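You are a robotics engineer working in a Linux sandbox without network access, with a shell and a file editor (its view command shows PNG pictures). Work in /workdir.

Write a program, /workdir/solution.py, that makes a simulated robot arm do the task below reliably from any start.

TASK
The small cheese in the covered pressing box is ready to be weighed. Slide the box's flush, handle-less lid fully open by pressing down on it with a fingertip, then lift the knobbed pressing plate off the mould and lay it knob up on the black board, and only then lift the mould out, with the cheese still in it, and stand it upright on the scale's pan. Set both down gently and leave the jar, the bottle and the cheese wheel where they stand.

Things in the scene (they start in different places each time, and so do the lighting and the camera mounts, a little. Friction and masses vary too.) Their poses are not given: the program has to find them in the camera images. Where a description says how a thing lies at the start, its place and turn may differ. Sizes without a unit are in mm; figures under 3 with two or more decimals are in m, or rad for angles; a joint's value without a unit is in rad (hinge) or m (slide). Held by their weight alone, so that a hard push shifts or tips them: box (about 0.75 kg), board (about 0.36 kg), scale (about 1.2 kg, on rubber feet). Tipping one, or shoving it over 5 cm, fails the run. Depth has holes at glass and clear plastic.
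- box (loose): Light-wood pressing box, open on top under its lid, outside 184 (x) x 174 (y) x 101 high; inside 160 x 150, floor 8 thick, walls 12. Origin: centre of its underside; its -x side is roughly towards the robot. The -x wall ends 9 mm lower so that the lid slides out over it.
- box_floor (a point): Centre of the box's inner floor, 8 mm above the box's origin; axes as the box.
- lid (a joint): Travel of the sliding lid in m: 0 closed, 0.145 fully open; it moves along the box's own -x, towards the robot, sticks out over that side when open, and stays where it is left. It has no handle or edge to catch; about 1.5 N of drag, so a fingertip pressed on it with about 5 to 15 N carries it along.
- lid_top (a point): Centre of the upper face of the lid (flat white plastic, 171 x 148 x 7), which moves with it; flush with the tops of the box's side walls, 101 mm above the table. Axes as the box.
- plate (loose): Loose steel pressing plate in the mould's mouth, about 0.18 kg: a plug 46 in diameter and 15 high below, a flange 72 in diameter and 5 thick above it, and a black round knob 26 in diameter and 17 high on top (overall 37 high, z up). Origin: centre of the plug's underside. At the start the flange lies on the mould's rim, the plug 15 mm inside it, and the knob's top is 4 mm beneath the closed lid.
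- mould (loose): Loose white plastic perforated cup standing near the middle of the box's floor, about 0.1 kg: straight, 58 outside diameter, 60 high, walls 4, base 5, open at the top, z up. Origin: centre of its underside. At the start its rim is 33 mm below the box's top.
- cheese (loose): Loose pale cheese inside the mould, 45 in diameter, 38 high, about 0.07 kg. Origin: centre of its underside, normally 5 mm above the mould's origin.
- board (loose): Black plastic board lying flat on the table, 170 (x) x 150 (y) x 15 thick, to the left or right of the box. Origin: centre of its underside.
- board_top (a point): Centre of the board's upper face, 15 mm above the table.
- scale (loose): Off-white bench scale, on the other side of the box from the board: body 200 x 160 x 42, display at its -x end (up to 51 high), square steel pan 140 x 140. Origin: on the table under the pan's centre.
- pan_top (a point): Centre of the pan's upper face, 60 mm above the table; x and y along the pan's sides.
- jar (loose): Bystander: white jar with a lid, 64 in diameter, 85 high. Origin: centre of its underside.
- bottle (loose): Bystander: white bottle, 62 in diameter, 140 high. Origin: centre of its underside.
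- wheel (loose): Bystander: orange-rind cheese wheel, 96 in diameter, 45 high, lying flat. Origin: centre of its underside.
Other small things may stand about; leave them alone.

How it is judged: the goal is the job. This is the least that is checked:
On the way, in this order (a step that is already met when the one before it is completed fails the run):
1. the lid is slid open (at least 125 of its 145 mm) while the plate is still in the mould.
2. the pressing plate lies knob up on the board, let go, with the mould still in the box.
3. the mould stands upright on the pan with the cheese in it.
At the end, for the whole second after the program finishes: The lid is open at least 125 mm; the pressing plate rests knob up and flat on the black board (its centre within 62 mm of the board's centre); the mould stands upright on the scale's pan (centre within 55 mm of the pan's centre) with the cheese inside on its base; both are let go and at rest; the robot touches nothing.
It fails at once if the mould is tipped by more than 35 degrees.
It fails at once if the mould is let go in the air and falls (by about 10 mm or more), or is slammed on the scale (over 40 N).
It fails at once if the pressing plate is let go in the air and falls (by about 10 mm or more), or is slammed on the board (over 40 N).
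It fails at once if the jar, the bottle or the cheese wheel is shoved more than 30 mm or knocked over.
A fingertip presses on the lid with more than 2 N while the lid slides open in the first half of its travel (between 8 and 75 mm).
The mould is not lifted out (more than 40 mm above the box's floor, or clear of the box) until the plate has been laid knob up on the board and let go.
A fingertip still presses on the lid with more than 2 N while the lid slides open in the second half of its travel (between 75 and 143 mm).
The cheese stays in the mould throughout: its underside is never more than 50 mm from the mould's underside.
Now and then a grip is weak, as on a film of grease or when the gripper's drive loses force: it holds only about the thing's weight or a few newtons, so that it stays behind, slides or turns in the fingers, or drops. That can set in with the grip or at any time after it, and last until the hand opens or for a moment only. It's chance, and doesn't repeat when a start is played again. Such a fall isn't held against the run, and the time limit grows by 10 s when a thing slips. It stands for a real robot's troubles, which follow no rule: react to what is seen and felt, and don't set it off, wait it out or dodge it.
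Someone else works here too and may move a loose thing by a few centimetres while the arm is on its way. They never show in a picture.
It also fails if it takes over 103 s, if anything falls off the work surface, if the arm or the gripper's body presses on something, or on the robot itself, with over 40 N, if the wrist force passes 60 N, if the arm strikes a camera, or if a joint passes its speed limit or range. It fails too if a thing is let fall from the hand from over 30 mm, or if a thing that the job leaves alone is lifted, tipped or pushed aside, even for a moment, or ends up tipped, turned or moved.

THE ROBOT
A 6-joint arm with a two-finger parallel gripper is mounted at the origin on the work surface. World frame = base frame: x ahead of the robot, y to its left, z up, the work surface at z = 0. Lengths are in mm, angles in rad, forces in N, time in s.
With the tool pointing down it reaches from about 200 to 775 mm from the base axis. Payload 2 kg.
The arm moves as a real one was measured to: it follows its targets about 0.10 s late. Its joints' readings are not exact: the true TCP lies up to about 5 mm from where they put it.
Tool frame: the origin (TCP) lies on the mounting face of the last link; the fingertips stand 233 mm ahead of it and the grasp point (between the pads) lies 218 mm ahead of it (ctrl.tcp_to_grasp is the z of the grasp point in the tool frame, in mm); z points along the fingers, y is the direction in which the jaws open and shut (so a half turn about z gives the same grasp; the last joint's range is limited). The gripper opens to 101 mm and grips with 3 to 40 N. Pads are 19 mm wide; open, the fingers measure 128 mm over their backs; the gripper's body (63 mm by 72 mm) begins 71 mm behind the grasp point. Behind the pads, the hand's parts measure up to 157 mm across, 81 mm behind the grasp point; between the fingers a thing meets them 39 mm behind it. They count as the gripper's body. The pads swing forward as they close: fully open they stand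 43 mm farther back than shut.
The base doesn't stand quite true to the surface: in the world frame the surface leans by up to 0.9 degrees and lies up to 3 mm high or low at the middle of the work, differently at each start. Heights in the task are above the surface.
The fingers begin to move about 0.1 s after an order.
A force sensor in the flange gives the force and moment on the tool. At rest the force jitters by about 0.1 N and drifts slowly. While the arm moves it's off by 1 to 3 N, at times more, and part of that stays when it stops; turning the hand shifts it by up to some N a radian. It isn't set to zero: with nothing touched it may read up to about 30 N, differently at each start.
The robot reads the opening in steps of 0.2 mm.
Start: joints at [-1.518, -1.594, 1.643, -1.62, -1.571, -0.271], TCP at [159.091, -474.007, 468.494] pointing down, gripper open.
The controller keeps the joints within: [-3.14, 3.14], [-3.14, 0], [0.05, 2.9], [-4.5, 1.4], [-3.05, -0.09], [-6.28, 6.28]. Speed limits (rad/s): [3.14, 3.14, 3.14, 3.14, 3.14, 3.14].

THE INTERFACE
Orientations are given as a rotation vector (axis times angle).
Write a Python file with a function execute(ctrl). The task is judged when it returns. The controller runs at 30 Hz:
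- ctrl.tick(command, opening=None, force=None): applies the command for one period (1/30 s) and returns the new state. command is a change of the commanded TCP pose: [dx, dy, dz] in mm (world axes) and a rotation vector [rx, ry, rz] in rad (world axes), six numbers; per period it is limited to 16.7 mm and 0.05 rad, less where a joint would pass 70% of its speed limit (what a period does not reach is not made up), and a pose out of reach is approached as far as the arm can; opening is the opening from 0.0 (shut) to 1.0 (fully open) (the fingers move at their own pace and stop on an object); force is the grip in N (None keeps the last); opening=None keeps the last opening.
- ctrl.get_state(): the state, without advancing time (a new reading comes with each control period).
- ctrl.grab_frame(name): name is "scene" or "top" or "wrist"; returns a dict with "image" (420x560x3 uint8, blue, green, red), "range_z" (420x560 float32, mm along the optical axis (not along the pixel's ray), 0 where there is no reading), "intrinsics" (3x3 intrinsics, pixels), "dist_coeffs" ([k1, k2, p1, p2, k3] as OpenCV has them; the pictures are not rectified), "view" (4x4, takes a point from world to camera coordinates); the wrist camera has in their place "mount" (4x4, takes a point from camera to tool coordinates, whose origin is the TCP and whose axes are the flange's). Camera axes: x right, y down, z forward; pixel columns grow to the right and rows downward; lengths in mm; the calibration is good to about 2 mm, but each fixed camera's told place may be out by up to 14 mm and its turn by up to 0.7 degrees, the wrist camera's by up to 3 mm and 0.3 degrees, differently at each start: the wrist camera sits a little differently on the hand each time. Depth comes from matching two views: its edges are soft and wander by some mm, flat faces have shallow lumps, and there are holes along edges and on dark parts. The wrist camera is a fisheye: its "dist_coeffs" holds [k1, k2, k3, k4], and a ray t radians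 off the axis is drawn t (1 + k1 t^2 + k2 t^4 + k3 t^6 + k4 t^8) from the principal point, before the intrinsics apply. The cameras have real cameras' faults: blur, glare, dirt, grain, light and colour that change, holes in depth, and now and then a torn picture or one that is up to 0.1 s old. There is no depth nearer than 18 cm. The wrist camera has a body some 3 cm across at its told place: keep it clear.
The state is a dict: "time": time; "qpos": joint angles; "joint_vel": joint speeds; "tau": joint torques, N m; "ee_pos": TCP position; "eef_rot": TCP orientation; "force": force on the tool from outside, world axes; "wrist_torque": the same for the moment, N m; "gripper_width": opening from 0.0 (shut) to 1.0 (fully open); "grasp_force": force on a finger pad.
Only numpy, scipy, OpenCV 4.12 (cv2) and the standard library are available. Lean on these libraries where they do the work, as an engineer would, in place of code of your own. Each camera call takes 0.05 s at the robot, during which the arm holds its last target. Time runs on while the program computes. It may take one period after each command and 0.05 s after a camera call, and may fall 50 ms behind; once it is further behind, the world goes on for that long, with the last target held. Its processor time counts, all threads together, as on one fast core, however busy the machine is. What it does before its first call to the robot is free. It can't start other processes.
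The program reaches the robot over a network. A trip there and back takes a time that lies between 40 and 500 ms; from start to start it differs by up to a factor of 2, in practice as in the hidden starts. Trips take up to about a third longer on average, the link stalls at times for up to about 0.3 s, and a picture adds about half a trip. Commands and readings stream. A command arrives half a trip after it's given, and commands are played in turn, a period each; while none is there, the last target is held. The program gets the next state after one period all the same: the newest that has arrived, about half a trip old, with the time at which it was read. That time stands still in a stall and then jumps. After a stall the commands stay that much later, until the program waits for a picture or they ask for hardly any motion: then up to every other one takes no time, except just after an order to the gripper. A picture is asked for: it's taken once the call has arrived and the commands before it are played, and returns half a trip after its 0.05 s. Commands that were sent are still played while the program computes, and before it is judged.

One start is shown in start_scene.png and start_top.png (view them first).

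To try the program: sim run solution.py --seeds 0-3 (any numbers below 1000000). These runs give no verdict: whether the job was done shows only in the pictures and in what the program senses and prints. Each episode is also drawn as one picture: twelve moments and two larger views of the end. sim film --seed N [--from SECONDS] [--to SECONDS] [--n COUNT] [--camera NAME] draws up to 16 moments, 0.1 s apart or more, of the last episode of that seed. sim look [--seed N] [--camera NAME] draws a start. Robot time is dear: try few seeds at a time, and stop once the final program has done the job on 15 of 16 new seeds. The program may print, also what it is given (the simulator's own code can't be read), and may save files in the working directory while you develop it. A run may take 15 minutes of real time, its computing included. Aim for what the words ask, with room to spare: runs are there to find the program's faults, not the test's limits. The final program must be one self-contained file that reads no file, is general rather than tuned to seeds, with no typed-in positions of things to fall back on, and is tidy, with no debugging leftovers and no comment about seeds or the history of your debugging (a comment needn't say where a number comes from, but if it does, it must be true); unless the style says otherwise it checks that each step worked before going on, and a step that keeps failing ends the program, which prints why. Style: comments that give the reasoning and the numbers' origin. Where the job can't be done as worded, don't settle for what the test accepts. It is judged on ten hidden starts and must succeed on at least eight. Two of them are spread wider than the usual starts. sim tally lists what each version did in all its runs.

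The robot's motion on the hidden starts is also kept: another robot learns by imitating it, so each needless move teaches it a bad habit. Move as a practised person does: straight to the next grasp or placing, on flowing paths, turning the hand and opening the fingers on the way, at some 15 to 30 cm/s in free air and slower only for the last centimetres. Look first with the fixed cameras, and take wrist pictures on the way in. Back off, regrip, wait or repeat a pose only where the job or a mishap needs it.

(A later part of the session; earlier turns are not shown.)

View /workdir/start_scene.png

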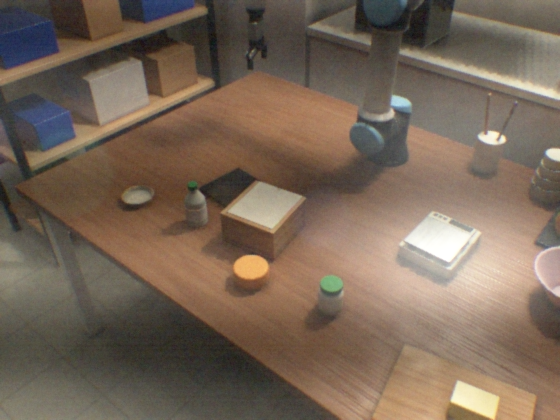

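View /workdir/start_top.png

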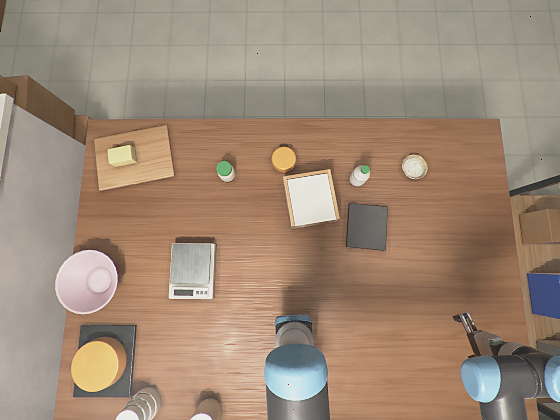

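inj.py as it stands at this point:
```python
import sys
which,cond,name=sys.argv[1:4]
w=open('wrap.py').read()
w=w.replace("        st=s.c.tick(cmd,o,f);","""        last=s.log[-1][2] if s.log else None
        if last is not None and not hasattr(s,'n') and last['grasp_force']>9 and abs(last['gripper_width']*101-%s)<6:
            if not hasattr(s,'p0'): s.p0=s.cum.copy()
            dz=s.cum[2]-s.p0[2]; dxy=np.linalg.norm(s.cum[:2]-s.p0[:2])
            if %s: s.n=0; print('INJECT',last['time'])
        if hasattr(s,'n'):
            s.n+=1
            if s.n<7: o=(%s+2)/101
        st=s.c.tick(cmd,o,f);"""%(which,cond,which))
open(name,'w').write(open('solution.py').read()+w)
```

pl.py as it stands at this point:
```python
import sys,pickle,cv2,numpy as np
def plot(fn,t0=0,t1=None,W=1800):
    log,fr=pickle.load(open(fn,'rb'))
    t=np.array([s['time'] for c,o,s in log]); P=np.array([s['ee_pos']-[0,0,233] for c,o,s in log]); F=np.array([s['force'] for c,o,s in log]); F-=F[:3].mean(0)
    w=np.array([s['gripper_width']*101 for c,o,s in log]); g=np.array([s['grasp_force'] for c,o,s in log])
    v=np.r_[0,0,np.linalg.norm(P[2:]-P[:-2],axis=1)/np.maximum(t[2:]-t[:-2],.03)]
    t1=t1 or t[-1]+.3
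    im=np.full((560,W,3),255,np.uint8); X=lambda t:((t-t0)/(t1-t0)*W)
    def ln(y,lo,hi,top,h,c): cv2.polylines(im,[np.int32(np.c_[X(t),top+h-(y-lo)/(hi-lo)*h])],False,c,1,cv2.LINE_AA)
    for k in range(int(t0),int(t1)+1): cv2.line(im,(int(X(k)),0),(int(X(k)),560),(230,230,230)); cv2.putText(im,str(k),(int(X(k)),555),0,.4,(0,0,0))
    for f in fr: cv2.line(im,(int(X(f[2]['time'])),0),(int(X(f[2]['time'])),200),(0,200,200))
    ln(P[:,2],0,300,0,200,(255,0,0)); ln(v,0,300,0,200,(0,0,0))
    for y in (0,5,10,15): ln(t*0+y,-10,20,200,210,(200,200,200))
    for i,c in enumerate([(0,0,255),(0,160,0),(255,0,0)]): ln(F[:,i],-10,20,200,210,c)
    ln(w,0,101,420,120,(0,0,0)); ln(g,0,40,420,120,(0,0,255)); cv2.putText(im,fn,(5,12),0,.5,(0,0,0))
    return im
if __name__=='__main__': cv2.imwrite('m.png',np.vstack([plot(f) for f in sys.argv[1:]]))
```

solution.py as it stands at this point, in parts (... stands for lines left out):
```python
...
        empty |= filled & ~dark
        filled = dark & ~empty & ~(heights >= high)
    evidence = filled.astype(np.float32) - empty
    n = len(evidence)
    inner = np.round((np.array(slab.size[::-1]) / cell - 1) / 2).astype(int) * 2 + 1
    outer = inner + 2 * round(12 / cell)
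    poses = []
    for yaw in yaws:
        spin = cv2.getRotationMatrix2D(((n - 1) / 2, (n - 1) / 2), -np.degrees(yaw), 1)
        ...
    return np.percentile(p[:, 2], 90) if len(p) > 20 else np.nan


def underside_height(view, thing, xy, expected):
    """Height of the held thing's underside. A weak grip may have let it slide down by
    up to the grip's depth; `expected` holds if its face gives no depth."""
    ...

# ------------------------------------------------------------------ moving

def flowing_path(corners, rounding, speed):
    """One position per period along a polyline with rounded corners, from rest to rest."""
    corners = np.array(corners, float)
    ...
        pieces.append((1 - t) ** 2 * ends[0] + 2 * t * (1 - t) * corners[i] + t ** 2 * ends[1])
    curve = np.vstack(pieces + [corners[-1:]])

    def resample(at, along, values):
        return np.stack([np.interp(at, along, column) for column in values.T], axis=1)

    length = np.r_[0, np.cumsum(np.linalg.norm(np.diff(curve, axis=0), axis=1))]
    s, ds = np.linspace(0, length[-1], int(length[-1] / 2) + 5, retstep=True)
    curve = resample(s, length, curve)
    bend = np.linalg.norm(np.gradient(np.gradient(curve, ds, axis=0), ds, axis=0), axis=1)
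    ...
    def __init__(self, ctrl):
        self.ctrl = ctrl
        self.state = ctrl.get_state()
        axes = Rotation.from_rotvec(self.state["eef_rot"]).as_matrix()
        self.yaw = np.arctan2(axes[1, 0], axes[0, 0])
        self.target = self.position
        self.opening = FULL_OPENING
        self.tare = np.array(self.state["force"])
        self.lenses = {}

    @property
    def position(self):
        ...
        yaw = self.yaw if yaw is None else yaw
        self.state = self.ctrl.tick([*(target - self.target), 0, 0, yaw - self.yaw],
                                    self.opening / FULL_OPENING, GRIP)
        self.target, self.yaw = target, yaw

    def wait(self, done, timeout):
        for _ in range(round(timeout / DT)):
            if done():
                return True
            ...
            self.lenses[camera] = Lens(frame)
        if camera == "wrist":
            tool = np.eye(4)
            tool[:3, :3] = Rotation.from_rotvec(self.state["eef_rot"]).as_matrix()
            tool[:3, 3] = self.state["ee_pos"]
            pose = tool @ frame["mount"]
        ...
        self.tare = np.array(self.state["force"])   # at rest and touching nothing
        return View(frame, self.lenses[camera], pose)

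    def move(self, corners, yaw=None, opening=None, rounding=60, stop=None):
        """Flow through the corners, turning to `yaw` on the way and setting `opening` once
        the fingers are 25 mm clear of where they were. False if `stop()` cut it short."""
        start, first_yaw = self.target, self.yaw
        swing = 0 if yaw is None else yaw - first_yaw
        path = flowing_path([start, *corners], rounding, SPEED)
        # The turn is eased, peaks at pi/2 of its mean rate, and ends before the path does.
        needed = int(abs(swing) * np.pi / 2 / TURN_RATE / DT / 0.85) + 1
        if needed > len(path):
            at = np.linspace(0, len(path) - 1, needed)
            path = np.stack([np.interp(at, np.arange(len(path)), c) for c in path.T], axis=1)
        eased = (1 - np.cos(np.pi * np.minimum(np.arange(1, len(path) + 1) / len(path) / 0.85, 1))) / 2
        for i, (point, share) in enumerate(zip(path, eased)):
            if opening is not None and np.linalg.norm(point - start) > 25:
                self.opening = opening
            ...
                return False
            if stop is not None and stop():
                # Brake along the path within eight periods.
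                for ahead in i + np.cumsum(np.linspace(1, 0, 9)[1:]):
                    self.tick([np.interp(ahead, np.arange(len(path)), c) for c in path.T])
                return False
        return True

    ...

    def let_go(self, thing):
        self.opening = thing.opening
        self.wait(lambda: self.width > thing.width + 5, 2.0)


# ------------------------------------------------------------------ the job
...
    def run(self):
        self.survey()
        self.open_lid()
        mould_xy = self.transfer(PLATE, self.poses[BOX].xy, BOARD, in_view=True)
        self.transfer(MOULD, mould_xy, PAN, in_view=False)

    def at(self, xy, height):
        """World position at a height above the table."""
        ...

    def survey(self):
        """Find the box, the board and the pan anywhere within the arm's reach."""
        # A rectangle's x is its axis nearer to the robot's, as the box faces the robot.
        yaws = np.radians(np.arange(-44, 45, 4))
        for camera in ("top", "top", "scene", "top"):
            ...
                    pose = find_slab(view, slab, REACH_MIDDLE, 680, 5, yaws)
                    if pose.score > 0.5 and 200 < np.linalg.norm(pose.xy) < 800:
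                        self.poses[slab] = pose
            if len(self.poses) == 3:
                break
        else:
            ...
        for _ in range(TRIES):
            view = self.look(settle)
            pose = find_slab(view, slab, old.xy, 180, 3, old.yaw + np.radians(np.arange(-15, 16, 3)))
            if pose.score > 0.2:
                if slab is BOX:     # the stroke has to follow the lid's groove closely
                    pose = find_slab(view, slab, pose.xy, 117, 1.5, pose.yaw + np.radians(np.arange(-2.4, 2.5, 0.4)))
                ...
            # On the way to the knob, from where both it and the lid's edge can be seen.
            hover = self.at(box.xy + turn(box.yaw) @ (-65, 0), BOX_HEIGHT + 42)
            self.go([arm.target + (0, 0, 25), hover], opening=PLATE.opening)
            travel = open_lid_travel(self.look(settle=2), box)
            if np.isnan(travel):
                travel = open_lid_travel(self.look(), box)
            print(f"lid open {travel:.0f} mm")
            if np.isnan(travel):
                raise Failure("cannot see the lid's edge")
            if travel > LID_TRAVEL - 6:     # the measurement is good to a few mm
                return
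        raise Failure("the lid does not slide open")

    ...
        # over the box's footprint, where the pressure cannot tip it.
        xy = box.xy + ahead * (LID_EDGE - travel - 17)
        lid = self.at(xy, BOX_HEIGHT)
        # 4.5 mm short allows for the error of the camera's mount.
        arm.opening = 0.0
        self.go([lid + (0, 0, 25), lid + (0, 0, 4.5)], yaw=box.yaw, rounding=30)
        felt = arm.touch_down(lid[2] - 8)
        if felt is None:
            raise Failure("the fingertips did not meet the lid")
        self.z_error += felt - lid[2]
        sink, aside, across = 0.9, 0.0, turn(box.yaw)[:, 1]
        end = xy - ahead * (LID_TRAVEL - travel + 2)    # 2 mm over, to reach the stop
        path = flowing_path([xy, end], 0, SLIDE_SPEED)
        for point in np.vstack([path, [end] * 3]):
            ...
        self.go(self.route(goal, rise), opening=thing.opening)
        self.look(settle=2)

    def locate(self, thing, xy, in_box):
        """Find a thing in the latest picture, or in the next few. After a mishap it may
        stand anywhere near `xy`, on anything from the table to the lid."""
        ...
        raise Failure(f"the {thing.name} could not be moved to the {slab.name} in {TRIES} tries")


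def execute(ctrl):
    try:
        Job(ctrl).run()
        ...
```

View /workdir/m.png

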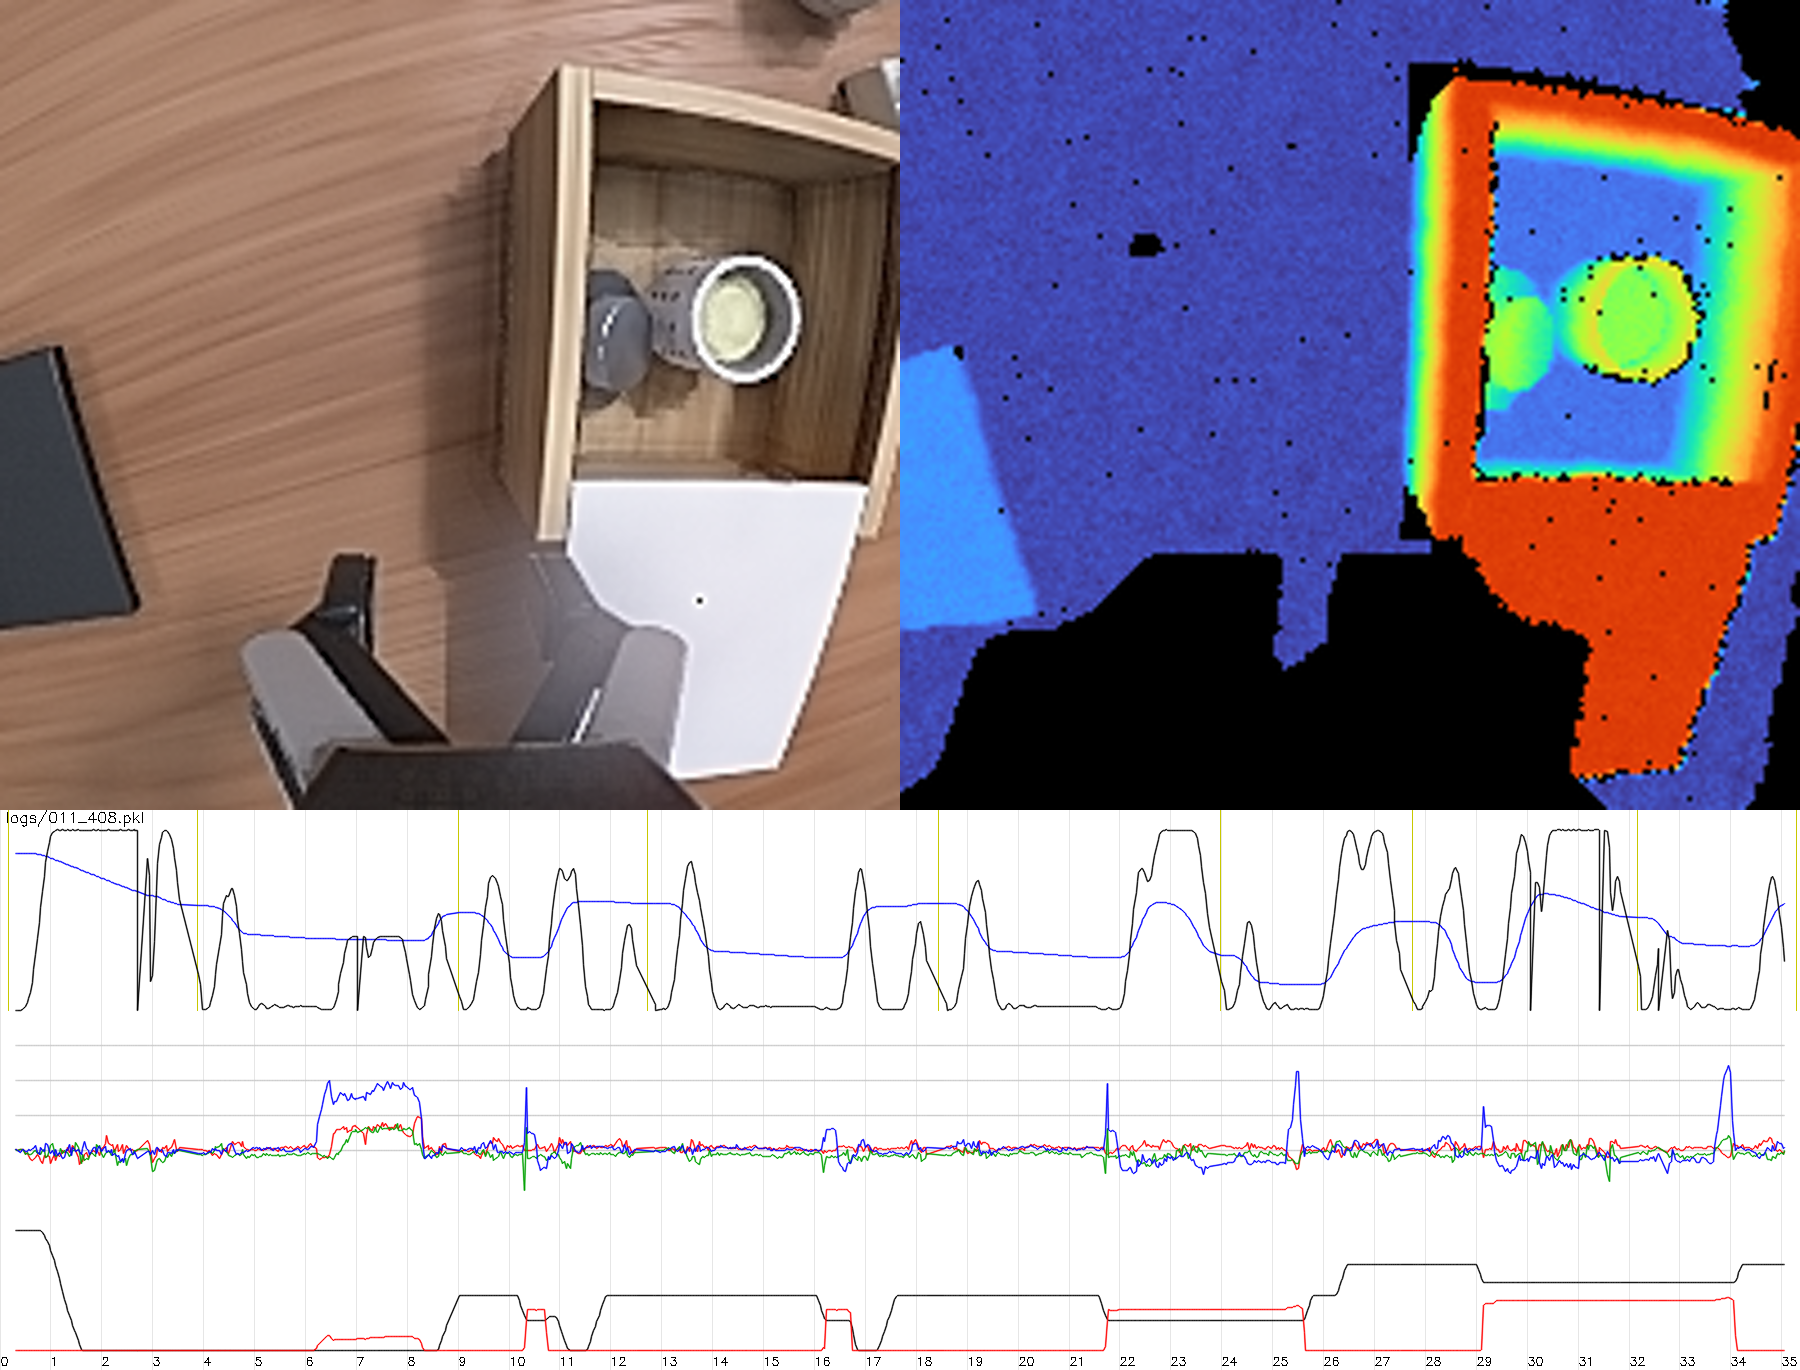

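```bash
cd /workdir; cat > e3.py <<'E'
exec(open('ed.py').read())
rep('''
# Motion.
''','''# Compared with the top camera's, wrist pictures were measured to be turned by a steady
# 1.2 degrees about the hand's axis. Left in, that drags the fingertips across the lid.
WRIST_TWIST = Rotation.from_euler("z", 1.2, degrees=True)

# Motion.
''')
rep('''Rotation.from_rotvec(self.state["eef_rot"]).as_matrix()
            tool[:3, 3]''','''(Rotation.from_rotvec(self.state["eef_rot"]) * WRIST_TWIST).as_matrix()
            tool[:3, 3]''')
rep('''    n = len(evidence)
''','''    n = len(evidence)
    steps = (np.arange(n) - (n - 1) / 2) * cell
    evidence[np.hypot(centre[0] + steps[:, None], centre[1] + steps) > 920] = 0     # out of reach
''')
rep('''def underside_height(''','''def find_fallen(view, thing, xy):
    """Find a thing within some 170 mm of `xy`, upright on anything from table to lid."""
    seen = find_thing(view, thing, xy, 210, 3, np.arange(0, BOX_HEIGHT + 6, 7.5) + thing.tall)
    top = top_height(view, seen.xy, thing.width / 2)
    # The jar is about as wide as the mould, but not hollow.
    if np.isnan(top) or (thing is MOULD and not top_height(view, seen.xy, 12) < top - 8):
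        return seen._replace(score=0.0)
    return find_thing(view, thing, seen.xy, 60, 1.5, [top])


def underside_height(''')
rep('def move(self, corners, yaw=None, opening=None, rounding=60, stop=None):','def move(self, corners, yaw=None, turned_by=0.85, opening=None, rounding=60, stop=None):')
between('''        """Flow through the corners''','''        start, first_yaw''','''        """Flow through the corners, turning to `yaw` in the first `turned_by` of the time
        and setting `opening` once 25 mm under way. False if a bump or `stop()` ends it."""
''')
rep('''        # The turn is eased, peaks at pi/2 of its mean rate, and ends before the path does.
        needed = int(abs(swing) * np.pi / 2 / TURN_RATE / DT / 0.85) + 1
        if needed > len(path):
            at = np.linspace(0, len(path) - 1, needed)
            path = np.stack([np.interp(at, np.arange(len(path)), c) for c in path.T], axis=1)
        eased = (1 - np.cos(np.pi * np.minimum(np.arange(1, len(path) + 1) / len(path) / 0.85, 1))) / 2
''','''        # The eased turn peaks at pi/2 of its mean rate; stretch the move if it needs longer.
        n = max(len(path), int(abs(swing) * np.pi / 2 / TURN_RATE / DT / turned_by) + 1)
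        path = resample(np.linspace(0, len(path) - 1, n), np.arange(len(path)), path)
        eased = (1 - np.cos(np.pi * np.minimum(np.arange(1, n + 1) / n / turned_by, 1))) / 2
''')
rep('''                for ahead in i + np.cumsum(np.linspace(1, 0, 9)[1:]):
                    self.tick([np.interp(ahead, np.arange(len(path)), c) for c in path.T])
''','''                for ahead in resample(i + np.cumsum(np.linspace(1, 0, 9)[1:]), np.arange(n), path):
                    self.tick(ahead)
''')
rep('''
    def resample(at, along, values):
        return np.stack([np.interp(at, along, column) for column in values.T], axis=1)

''','')
rep('''def flowing_path(''','''def resample(at, along, rows):
    return np.stack([np.interp(at, along, column) for column in rows.T], axis=1)


def flowing_path(''')
rep('''        self.lenses = {}
''','''        self.last_gripped = self.position   # where the pads last bore on something
        self.lenses = {}
''')
rep('''        self.target, self.yaw = target, yaw
''','''        self.target, self.yaw = target, yaw
        if self.state["grasp_force"] > 0.5 and self.width > 10:
            self.last_gripped = self.position
''')
rep('''        self.wait(lambda: self.width > thing.width + 5, 2.0)
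''','''        if self.width > thing.width - 6:    # empty fingers can open on the way
            self.wait(lambda: self.width > thing.width + 5, 2.0)
''')
between('''        # A rectangle's x is''','''            if len(self.poses) == 3''','''        # The box is nearly square, but its x is the axis that points away from the robot.
        quarter, half = np.radians(np.arange(-44, 45, 4)), np.radians(np.arange(-90, 90, 6))
        for camera in ("top", "top", "scene", "top"):
            view = self.arm.look(camera)
            for slab, yaws in ((BOX, quarter), (BOARD, half), (PAN, quarter)):
                if slab not in self.poses:
                    pose = find_slab(view, slab, REACH_MIDDLE, 680, 5, yaws)
                    if pose.score > 0.5:
                        self.poses[slab] = pose
''')
rep("if pose.score > 0.2:","if pose.score > 0.18:   # the hand and its load hide about half of it")
rep('''            travel = open_lid_travel(self.look(settle=2), box)
''','''            before, travel = travel, open_lid_travel(self.look(settle=2), box)
''')
rep('''            if travel > LID_TRAVEL - 6:     # the measurement is good to a few mm
''','''            # Soft depth edges make the gap read a few mm short. A lid that reads shorter
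            # still, but that a further stroke does not move, is at its stop too.
            if travel > LID_TRAVEL - (7 if travel > before + 2 else 14):
''')
rep("travel + 2)    # 2 mm over","travel + 3)    # 3 mm over")
rep('''        # 4.5 mm short allows for the error of the camera's mount.
        arm.opening = 0.0
''','''        arm.opening = 0.0
        # Stopping 4.5 mm short allows for the error of the camera's mount.
''')
between('''    def locate(''','''def execute(''','''    def find_in_box(self, thing, xy):
        """The thing where it should be, in the latest picture or else in a second one."""
        seen = find_thing(self.view, thing, xy, 105, 1.5, [thing.start])
        if seen.score < 0.5:
            seen = find_thing(self.look(), thing, xy, 105, 1.5, [thing.start])
        return seen if seen.score >= 0.5 else self.search(thing, xy, PAN if thing is MOULD else BOARD)

    def search(self, thing, xy, slab):
        """Find a thing that was let go or lost near `xy`. The box's walls may hide it from
        there, so go on to look into the box and at the slab it was bound for."""
        for place in (xy, self.poses[BOX].xy, self.poses[slab].xy):
            self.look_down_on(thing, place, BOX_HEIGHT + 55)
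            seen = find_fallen(self.view, thing, place)
            if seen.score < 0.5:
                seen = find_fallen(self.look(), thing, place)
            if seen.score > 0.3 and np.linalg.norm(seen.xy - place) > 70:   # too oblique to trust
                self.look_down_on(thing, seen.xy, BOX_HEIGHT + 55)
                seen = find_fallen(self.view, thing, seen.xy)
            if seen.score >= 0.5:
                return seen
        raise Failure(f"the {thing.name} is nowhere to be seen standing upright")

    def pick(self, thing, seen, fallen):
        """Grip a thing from above. True if the fingers stop at its width."""
        arm = self.arm
        yaw = free_yaw(self.view, thing, seen, arm.yaw)
        grip = self.at(seen.xy, seen.top - thing.depth - pad_setback(thing.width))
        # Come in over the box's walls and only then straight down. A fallen thing may
        # sit askew, so for that one the last centimetre is done by feel.
        above = self.at(seen.xy, max(BOX_HEIGHT + 15, seen.top + 20))
        if not arm.move([above, grip + (0, 0, 10 if fallen else 0)], yaw=yaw, turned_by=0.55, rounding=30):
            return False
        felt = arm.touch_down(grip[2] + LEAD) if fallen else None
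        if felt is not None:    # leave the pads room to swing forward
            arm.move([[*seen.xy, felt + pad_setback(thing.opening) - pad_setback(thing.width) + 1]])
        return arm.close_on(thing)

    def put(self, thing, slab):
        """Carry the held thing to the middle of a slab and set it down. True if it was
        felt to land at the slab's height and is still between the fingers."""
        arm = self.arm
        hang = thing.tall - thing.depth - pad_setback(thing.width)

        def lost():
            return not arm.holds(thing)

        # Stopping 15 mm short of the middle keeps more of the slab in the camera's view.
        # On the way, leave room for the thing to slide down in the fingers.
        hover = self.at(self.poses[slab].xy - turn(arm.yaw) @ (15, 0), slab.height + hang + 45)
        way = self.route(hover, rise=30, hang=hang + 0.8 * thing.depth)
        if not arm.move(way, rounding=50, stop=lost) and not lost():
            raise Failure(f"bumped into something while carrying the {thing.name}")
        if lost():
            return False
        pose = self.refind(slab, settle=1)
        here = arm.position
        tips = here[2] - self.at(here[:2], 0)[2]
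        hang = tips - underside_height(self.view, thing, here[:2], tips - hang)
        rest = self.at(pose.xy, slab.height + hang)
        arm.move([rest + (0, 0, 22), rest + (0, 0, 3)], rounding=30, stop=lost)
        if lost():
            return False
        felt = arm.touch_down(rest[2] - 6)
        if felt is None:    # a weak grip lets the thing slide up instead of bearing the hand
            return False
        arm.tick([*arm.target[:2], felt - 0.2])     # ease off before the fingers open
        return arm.holds(thing) and abs(felt - rest[2]) < 4

    def transfer(self, thing, seen, slab):
        """Move a thing onto a slab, taking it up again if it slips."""
        arm = self.arm
        for attempt in range(TRIES):
            gripped = self.pick(thing, seen, fallen=attempt > 0)
            landed = gripped and self.put(thing, slab)
            # A dropped thing flies on a little, though not as far as the hand does.
            xy = (2 * arm.last_gripped[:2] + arm.target[:2]) / 3 if gripped else seen.xy
            arm.let_go(thing)
            if landed and thing is PLATE:
                # Felt to stand on the board; stopping to look would only break the flow.
                print("plate laid on the board")
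                return
            seen = self.search(thing, xy, slab)
            off = np.linalg.norm(seen.xy - self.poses[slab].xy)
            if abs(seen.top - thing.tall - slab.height) < 5 and off < 35:
                print(f"{thing.name} stands on the {slab.name}, {off:.0f} mm from its middle")
                return
            print(f"the {thing.name} slipped; it is at {seen.xy.round()}, its top {seen.top:.0f} mm high")
        raise Failure(f"the {thing.name} could not be moved to the {slab.name} in {TRIES} tries")


''')
rep('''        mould_xy = self.transfer(PLATE, self.poses[BOX].xy, BOARD, in_view=True)
        self.transfer(MOULD, mould_xy, PAN, in_view=False)
''','''        plate = self.find_in_box(PLATE, self.poses[BOX].xy, BOARD)
        self.transfer(PLATE, plate, BOARD)
        self.look_down_on(MOULD, plate.xy, BOX_HEIGHT + 30)
        self.transfer(MOULD, self.find_in_box(MOULD, plate.xy, PAN), PAN)
''')
rep("def find_in_box(self, thing, xy):","def find_in_box(self, thing, xy, slab):")
rep("PAN if thing is MOULD else BOARD)","slab)")
save()
E
python3 e3.py
python3 - <<'E'
import pickle,glob,numpy as np
for fn in sorted(glob.glob('/workdir/logs/*')):
    log,fr=pickle.load(open(fn,'rb'))
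    print([round(float(np.linalg.norm(f[2]['ee_pos']-[0,0,233]-log[f[3]-1][0])),1) for f in fr[1:]])
E
python3 inj.py 26 'dz>16' i1.py; python3 inj.py 58 'dxy>130' i2.py; python3 inj.py 58 'dz>15' i3.py
sim run i1.py --seeds 16; sim run i2.py --seeds 17; sim run i3.py --seeds 18
```

```text
[0.0, 0.0, 0.1, 0.0, 0.1, 0.0]
[0.0, 0.0, 0.2, 0.1, 0.0, 0.2, 0.0]
[0.0, 0.0, 0.2, 0.0, 0.2, 0.0]
[0.1, 0.0, 0.2, 0.0, 0.3, 0.1]
[0.0, 0.0, 0.3, 0.0, 0.2, 0.0]
[0.1, 0.0, 0.1, 0.1, 0.2, 0.0]
[0.0, 0.0, 0.3, 0.0, 0.2, 0.0]
[0.0, 0.0, 0.2, 0.0, 0.2, 0.1]
[0.0, 0.0, 0.2, 0.0, 0.2, 0.0]
[0.0, 0.0, 0.2, 0.0, 0.2, 0.0]
[0.1, 0.0, 0.2, 0.0, 0.2, 0.0]
[0.1, 0.0, 0.1, 0.1, 0.2, 0.0, 0.2, 0.0]
[0.0, 0.0, 0.1, 0.3, 0.0, 0.2, 0.0]
[0.1, 0.0, 0.3, 0.0, 0.1, 0.2, 0.0]
[0.0, 0.0, 0.0, 0.0, 0.0, 0.0, 0.0]
seed 16: ran (30.82 s, 0.26 s of it while the program computed)
  peaks (forces smoothed over 0.04 s; joint_speed as a share of its limit): {'wrist_N': 16.34, 'joint_speed': 0.24}; upsets: ['board was moved 20 mm at 1.5 s']
  printed:
    lid open 143 mm
    INJECT 10.575
    the plate slipped; it is at [474.  94.], its top 90 mm high
    plate laid on the board
    mould stands on the pan, 0 mm from its middle
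    done
    logs/015_835.pkl
seed 16 drawn, picture: /workdir/pics/film_25_16.png
1 run
seed 17: ran (27.37 s, 0.19 s of it while the program computed)
  peaks (forces smoothed over 0.04 s; joint_speed as a share of its limit): {'wrist_N': 11.5, 'joint_speed': 0.22}
  printed:
    lid open 143 mm
    plate laid on the board
    INJECT 19.1083
    stopped: the mould is nowhere to be seen standing upright
    logs/016_535.pkl
seed 17 drawn, picture: /workdir/pics/film_26_17.png
1 run
seed 18: ran (34.56 s, 0.2 s of it while the program computed)
  peaks (forces smoothed over 0.04 s; joint_speed as a share of its limit): {'wrist_N': 12.5, 'joint_speed': 0.2}; upsets: ['board was moved 35 mm at 13.2 s']
  printed:
    lid open 144 mm
    plate laid on the board
    INJECT 20.9083
    the mould slipped; it is at [627.  55.], its top 67 mm high
    mould stands on the pan, 1 mm from its middle
    done
    logs/017_101.pkl
seed 18 drawn, picture: /workdir/pics/film_27_18.png
1 run
```

View /workdir/pics/film_26_17.png

```bash
cd /workdir; python3 pl.py logs/015* logs/016* logs/017*; cat solution.py | sed -n '1,75p;455,640p'
```

View /workdir/m.png

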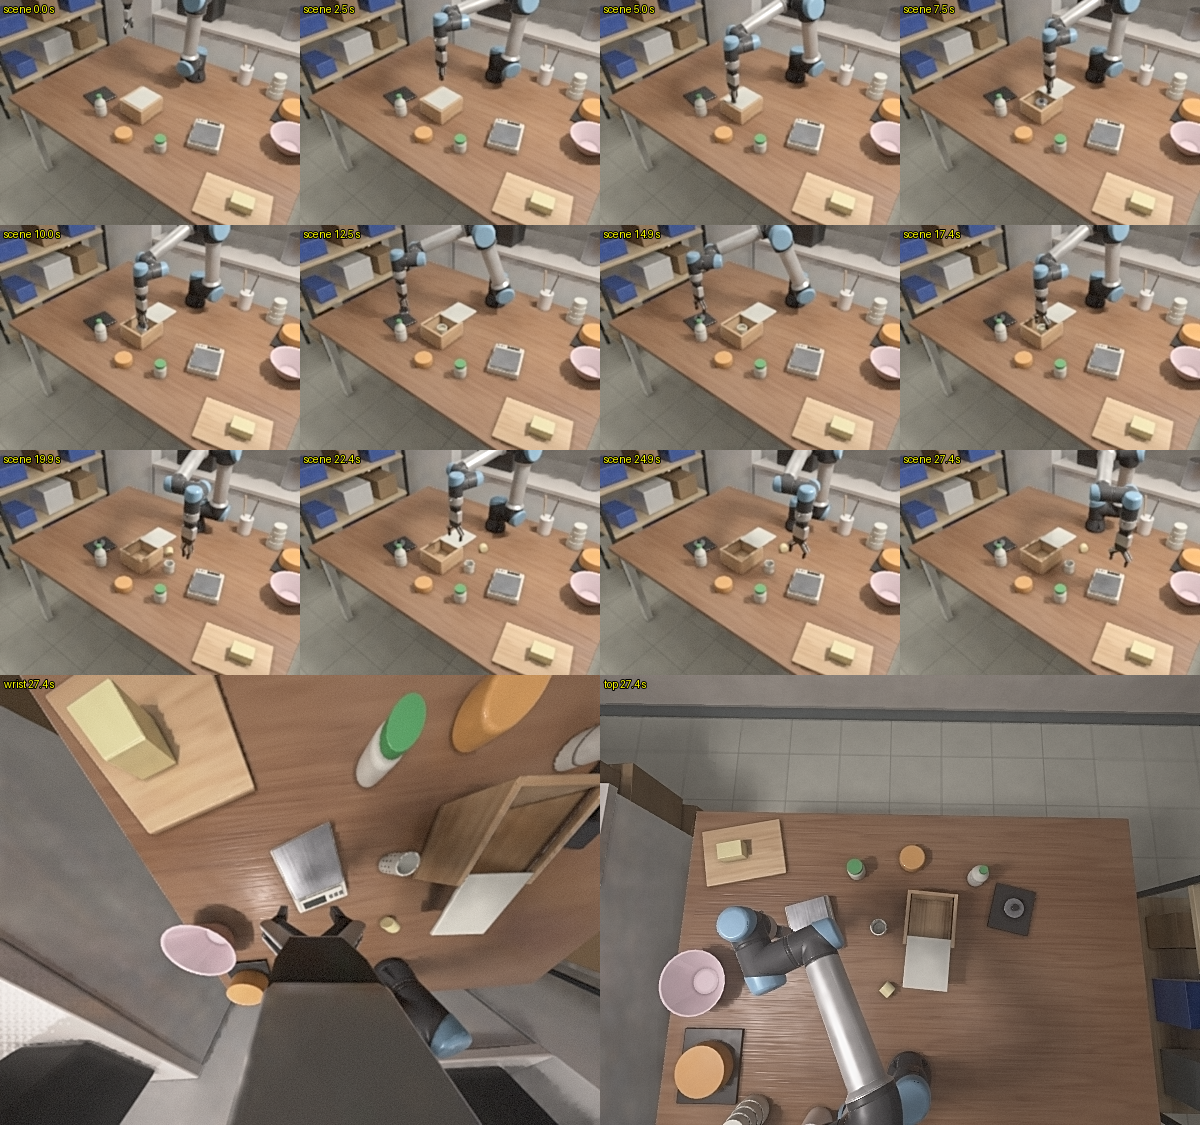

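```text
"""Open the pressing box, lay the plate on the board and stand the mould on the scale.

The top camera gives the layout. Its told pose may be some 25 mm out at the table
and things may be moved meanwhile, so each contact is aimed from a wrist picture
taken a few centimetres short of it. The hand points down throughout.

Units are mm, rad, N and s. A "height" is measured from the table, a "z" is a world
coordinate. The hand's position is that of its fingertips when shut.
"""
from collections import namedtuple

import cv2
import numpy as np
from scipy.ndimage import uniform_filter1d
from scipy.spatial import cKDTree
from scipy.spatial.transform import Rotation

cv2.setNumThreads(1)

# Robot, from its description.
DT = 1 / 30
TCP_TO_TIPS = 233.0
FULL_OPENING = 101.0
REACH_MIDDLE = np.array([490.0, 0.0])   # straight ahead, halfway between 200 and 775
# Compared with the top camera's, wrist pictures were measured to be turned by a steady
# 1.2 degrees about the hand's axis. Left in, that drags the fingertips across the lid.
WRIST_TWIST = Rotation.from_euler("z", 1.2, degrees=True)

# Motion.
SPEED = 270.0       # in free air
ACCEL = 700.0       # under a tenth of g, so a held thing isn't shaken
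TURN_RATE = 1.1     # the controller allows 1.5 rad/s
SLIDE_SPEED = 110.0
# The arm was measured to yield about 1 mm per 11 N. Its target is therefore never put
# more than LEAD beyond where it is known to be when contact is near: that bounds the
# force to some 15 N however late the readings come.
LEAD = 1.3
PRESS = 9.0         # middle of the 5 to 15 N that carry the lid
GRIP = 15.0         # eight times the weight of either thing
BUMP = 20.0         # well over the sensor's drift in motion, half the 40 N allowed
UNSEEN = 80.0       # glass gives no depth, so things this high are assumed everywhere
TRIES = 4

# The box, from the task's description.
BOX_HEIGHT = 101.0
BOX_SIZE = (184.0, 174.0)
LID_TRAVEL = 145.0
LID_EDGE = 79.0     # the closed lid's far edge in the box's x: 171 long, from -92

# Flat tops to be found: size, height, and the band of measured heights that tells
# each from its surroundings (the pan stands 9 mm above the scale's display).
Slab = namedtuple("Slab", "name size height band black")
BOX = Slab("box", BOX_SIZE, BOX_HEIGHT, (86, 115), False)
BOARD = Slab("board", (170.0, 150.0), 15.0, (7, 26), True)
PAN = Slab("pan", (140.0, 140.0), 60.0, (53, 70), False)

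# Things to be moved. width: where gripped; radius: at the widest; opening: on the way
# in; depth: of the fingertips below the top; start: height of the top in the box;
# face: height over its underside of the flat (flange, cheese) seen while it is held.
# The knob is gripped to 2.5 mm above the flange. The mould gets only 7 mm of play a
# side and a 21 mm grip, which keeps the hand's knuckles clear of the box's walls.
Thing = namedtuple("Thing", "name width radius tall opening depth start face")
PLATE = Thing("plate", 26.0, 36.0, 37.0, 46.0, 14.5, 90.0, 20.0)
MOULD = Thing("mould", 58.0, 29.0, 60.0, 72.0, 21.0, 68.0, 43.0)

Pose = namedtuple("Pose", "xy yaw score")
Sighting = namedtuple("Sighting", "xy top score")


class Failure(Exception):
    """A step cannot be done; the message says why."""


def turn(yaw):
    """Plane rotation whose columns are the x and y axes of a frame at this yaw."""
        return self.holds(thing)

    def let_go(self, thing):
        self.opening = thing.opening
        if self.width > thing.width - 6:    # empty fingers can open on the way
            self.wait(lambda: self.width > thing.width + 5, 2.0)


# ------------------------------------------------------------------ the job

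class Job:
    def __init__(self, ctrl):
        self.arm = Arm(ctrl)
        self.poses = {}         # latest pose of each slab
        self.view = None        # latest picture
        self.standing = None    # x, y, height of whatever stands on the table
        self.z_error = 0.0      # felt minus seen z, learnt by touching the lid

    def run(self):
        self.survey()
        self.open_lid()
        plate = self.find_in_box(PLATE, self.poses[BOX].xy, BOARD)
        self.transfer(PLATE, plate, BOARD)
        self.look_down_on(MOULD, plate.xy, BOX_HEIGHT + 30)
        self.transfer(MOULD, self.find_in_box(MOULD, plate.xy, PAN), PAN)

    def at(self, xy, height):
        """World position at a height above the table."""
        return np.array([*xy, self.view.table_z(np.asarray(xy)) + height + self.z_error])

    def look(self, settle=0):
        for _ in range(TRIES):
            view = self.arm.look("wrist", settle)
            if np.isfinite(view.plane).all():
                self.view = view
                return view
        raise Failure("the wrist camera does not show the table")

    def survey(self):
        """Find the box, the board and the pan anywhere within the arm's reach."""
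        # The box is nearly square, but its x is the axis that points away from the robot.
        quarter, half = np.radians(np.arange(-44, 45, 4)), np.radians(np.arange(-90, 90, 6))
        for camera in ("top", "top", "scene", "top"):
            view = self.arm.look(camera)
            for slab, yaws in ((BOX, quarter), (BOARD, half), (PAN, quarter)):
                if slab not in self.poses:
                    pose = find_slab(view, slab, REACH_MIDDLE, 680, 5, yaws)
                    if pose.score > 0.5:
                        self.poses[slab] = pose
            if len(self.poses) == 3:
                break
        else:
            raise Failure("cannot find the " + ", ".join(
                slab.name for slab in (BOX, BOARD, PAN) if slab not in self.poses))
        self.view = view
        # Nothing but the robot is over 170 high or within 200 mm of its base.
        p = view.cloud(1)
        self.standing = p[(p[:, 2] > 10) & (p[:, 2] < 170) & (np.linalg.norm(p[:, :2], axis=1) > 200)]

    def route(self, goal, rise=0.0, hang=0.0):
        """Corners of a direct way to `goal`: up by `rise`, and over whatever stands
        between, with room for a load that hangs `hang` below the fingertips."""
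        start = self.arm.target + (0, 0, rise)
        box = self.poses[BOX]
        x, y = np.meshgrid(np.arange(-92 - LID_TRAVEL, 93, 10), np.arange(-87, 88, 10))
        outline = np.c_[x.ravel(), y.ravel()] @ turn(box.yaw).T + box.xy    # with its lid out
        standing = np.vstack([self.standing, np.c_[outline, np.full(len(outline), BOX_HEIGHT)]])
        length = np.linalg.norm(goal[:2] - start[:2]) + 1e-6
        line, along = np.linspace(start[:2], goal[:2], 40), np.linspace(0, length, 40)
        # 80 mm covers the hand's half width, the top camera's error and rounded corners.
        beside = cKDTree(standing[:, :2]).query_ball_point(line, 80)
        highest = np.array([standing[near, 2].max(initial=0) for near in beside])
        highest = np.maximum(highest, UNSEEN * (np.minimum(along, length - along) > 45))
        clear = [self.at(xy, height + hang + 14)[2] for xy, height in zip(line, highest)]
        # The shortest way over them is the upper hull of z against distance.
        hull = []
        for point in np.c_[np.r_[0, along, length], np.r_[start[2], clear, goal[2]]]:
            while len(hull) > 1 and np.linalg.det([hull[-1] - hull[-2], point - hull[-2]]) >= 0:
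                hull.pop()
            hull.append(point)
        hull = cv2.approxPolyDP(np.float32([(0, self.arm.target[2]), *hull]), 2, False)[1:, 0]
        return [[*(line[0] + (line[-1] - line[0]) * s / length), z] for s, z in hull]

    def go(self, corners, **how):
        if not self.arm.move(corners, **how):
            raise Failure("the hand bumped into something on its way")

    def refind(self, slab, settle=0):
        """Find a slab in a wrist picture, up to some 70 mm from where it was last seen."""
        old = self.poses[slab]
        for _ in range(TRIES):
            view = self.look(settle)
            pose = find_slab(view, slab, old.xy, 180, 3, old.yaw + np.radians(np.arange(-15, 16, 3)))
            if pose.score > 0.18:   # the hand and its load hide about half of it
                if slab is BOX:     # the stroke has to follow the lid's groove closely
                    pose = find_slab(view, slab, pose.xy, 117, 1.5, pose.yaw + np.radians(np.arange(-2.4, 2.5, 0.4)))
                self.poses[slab] = pose
                return pose
        raise Failure(f"the wrist camera does not show the {slab.name}")

    def open_lid(self):
        arm, box = self.arm, self.poses[BOX]
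        # From 55 mm above the lid's middle the camera has its far and side edges in view.
        self.go(self.route(self.at(box.xy, BOX_HEIGHT + 55)), yaw=box.yaw, opening=0.0)
        box = self.refind(BOX, settle=2)
        travel = closed_lid_travel(self.view, box)
        for _ in range(TRIES):
            self.stroke_lid(box, travel)
            # On the way to the knob, from where both it and the lid's edge can be seen.
            hover = self.at(box.xy + turn(box.yaw) @ (-65, 0), BOX_HEIGHT + 42)
            self.go([arm.target + (0, 0, 25), hover], opening=PLATE.opening)
            before, travel = travel, open_lid_travel(self.look(settle=2), box)
            if np.isnan(travel):
                travel = open_lid_travel(self.look(), box)
            print(f"lid open {travel:.0f} mm")
            if np.isnan(travel):
                raise Failure("cannot see the lid's edge")
            # Soft depth edges make the gap read a few mm short. A lid that reads shorter
            # still, but that a further stroke does not move, is at its stop too.
            if travel > LID_TRAVEL - (7 if travel > before + 2 else 14):
                return
        raise Failure("the lid does not slide open")

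    def stroke_lid(self, box, travel):
        """Press the shut fingertips on the lid and draw it the rest of its way."""
        arm, ahead = self.arm, turn(box.yaw)[:, 0]
        # 17 mm from the lid's edge the pads are wholly on it, and end their stroke still
        # over the box's footprint, where the pressure cannot tip it.
        xy = box.xy + ahead * (LID_EDGE - travel - 17)
        lid = self.at(xy, BOX_HEIGHT)
        arm.opening = 0.0
        # Stopping 4.5 mm short allows for the error of the camera's mount.
        self.go([lid + (0, 0, 25), lid + (0, 0, 4.5)], yaw=box.yaw, rounding=30)
        felt = arm.touch_down(lid[2] - 8)
        if felt is None:
            raise Failure("the fingertips did not meet the lid")
        self.z_error += felt - lid[2]
        sink, aside, across = 0.9, 0.0, turn(box.yaw)[:, 1]
        end = xy - ahead * (LID_TRAVEL - travel + 3)    # 3 mm over, to reach the stop
        path = flowing_path([xy, end], 0, SLIDE_SPEED)
        for point in np.vstack([path, [end] * 3]):
            # In contact the arm's reading is the lid's surface. Keep the target `sink`
            # below it, and give way sideways to the groove. Both gains are low, as the
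            # force is known some 0.3 s late.
            sink = np.clip(sink + 0.004 * (PRESS - arm.force[2]), 0.6, LEAD)
            aside += 0.007 * arm.force[:2] @ across
            surface = arm.position[2] + (point - arm.position[:2]) @ self.view.plane[:2]
            arm.tick([*(point + aside * across), surface - sink])

    def look_down_on(self, thing, xy, height):
        """Picture from where the camera, 83 mm ahead of the fingers, is nearly over `xy`."""
        goal = self.at(xy - turn(self.arm.yaw) @ (45, 0), height)
        rise = np.clip(goal[2] - self.arm.target[2], 0, 35)     # straight off what was let go
        self.go(self.route(goal, rise), opening=thing.opening)
        self.look(settle=2)

    def find_in_box(self, thing, xy, slab):
        """The thing where it should be, in the latest picture or else in a second one."""
        seen = find_thing(self.view, thing, xy, 105, 1.5, [thing.start])
        if seen.score < 0.5:
            seen = find_thing(self.look(), thing, xy, 105, 1.5, [thing.start])
        return seen if seen.score >= 0.5 else self.search(thing, xy, slab)

    def search(self, thing, xy, slab):
        """Find a thing that was let go or lost near `xy`. The box's walls may hide it from
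        there, so go on to look into the box and at the slab it was bound for."""
        for place in (xy, self.poses[BOX].xy, self.poses[slab].xy):
            self.look_down_on(thing, place, BOX_HEIGHT + 55)
            seen = find_fallen(self.view, thing, place)
            if seen.score < 0.5:
                seen = find_fallen(self.look(), thing, place)
            if seen.score > 0.3 and np.linalg.norm(seen.xy - place) > 70:   # too oblique to trust
                self.look_down_on(thing, seen.xy, BOX_HEIGHT + 55)
                seen = find_fallen(self.view, thing, seen.xy)
            if seen.score >= 0.5:
                return seen
        raise Failure(f"the {thing.name} is nowhere to be seen standing upright")

    def pick(self, thing, seen, fallen):
        """Grip a thing from above. True if the fingers stop at its width."""
        arm = self.arm
        yaw = free_yaw(self.view, thing, seen, arm.yaw)
        grip = self.at(seen.xy, seen.top - thing.depth - pad_setback(thing.width))
        # Come in over the box's walls and only then straight down. A fallen thing may
        # sit askew, so for that one the last centimetre is done by feel.
        above = self.at(seen.xy, max(BOX_HEIGHT + 15, seen.top + 20))
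```

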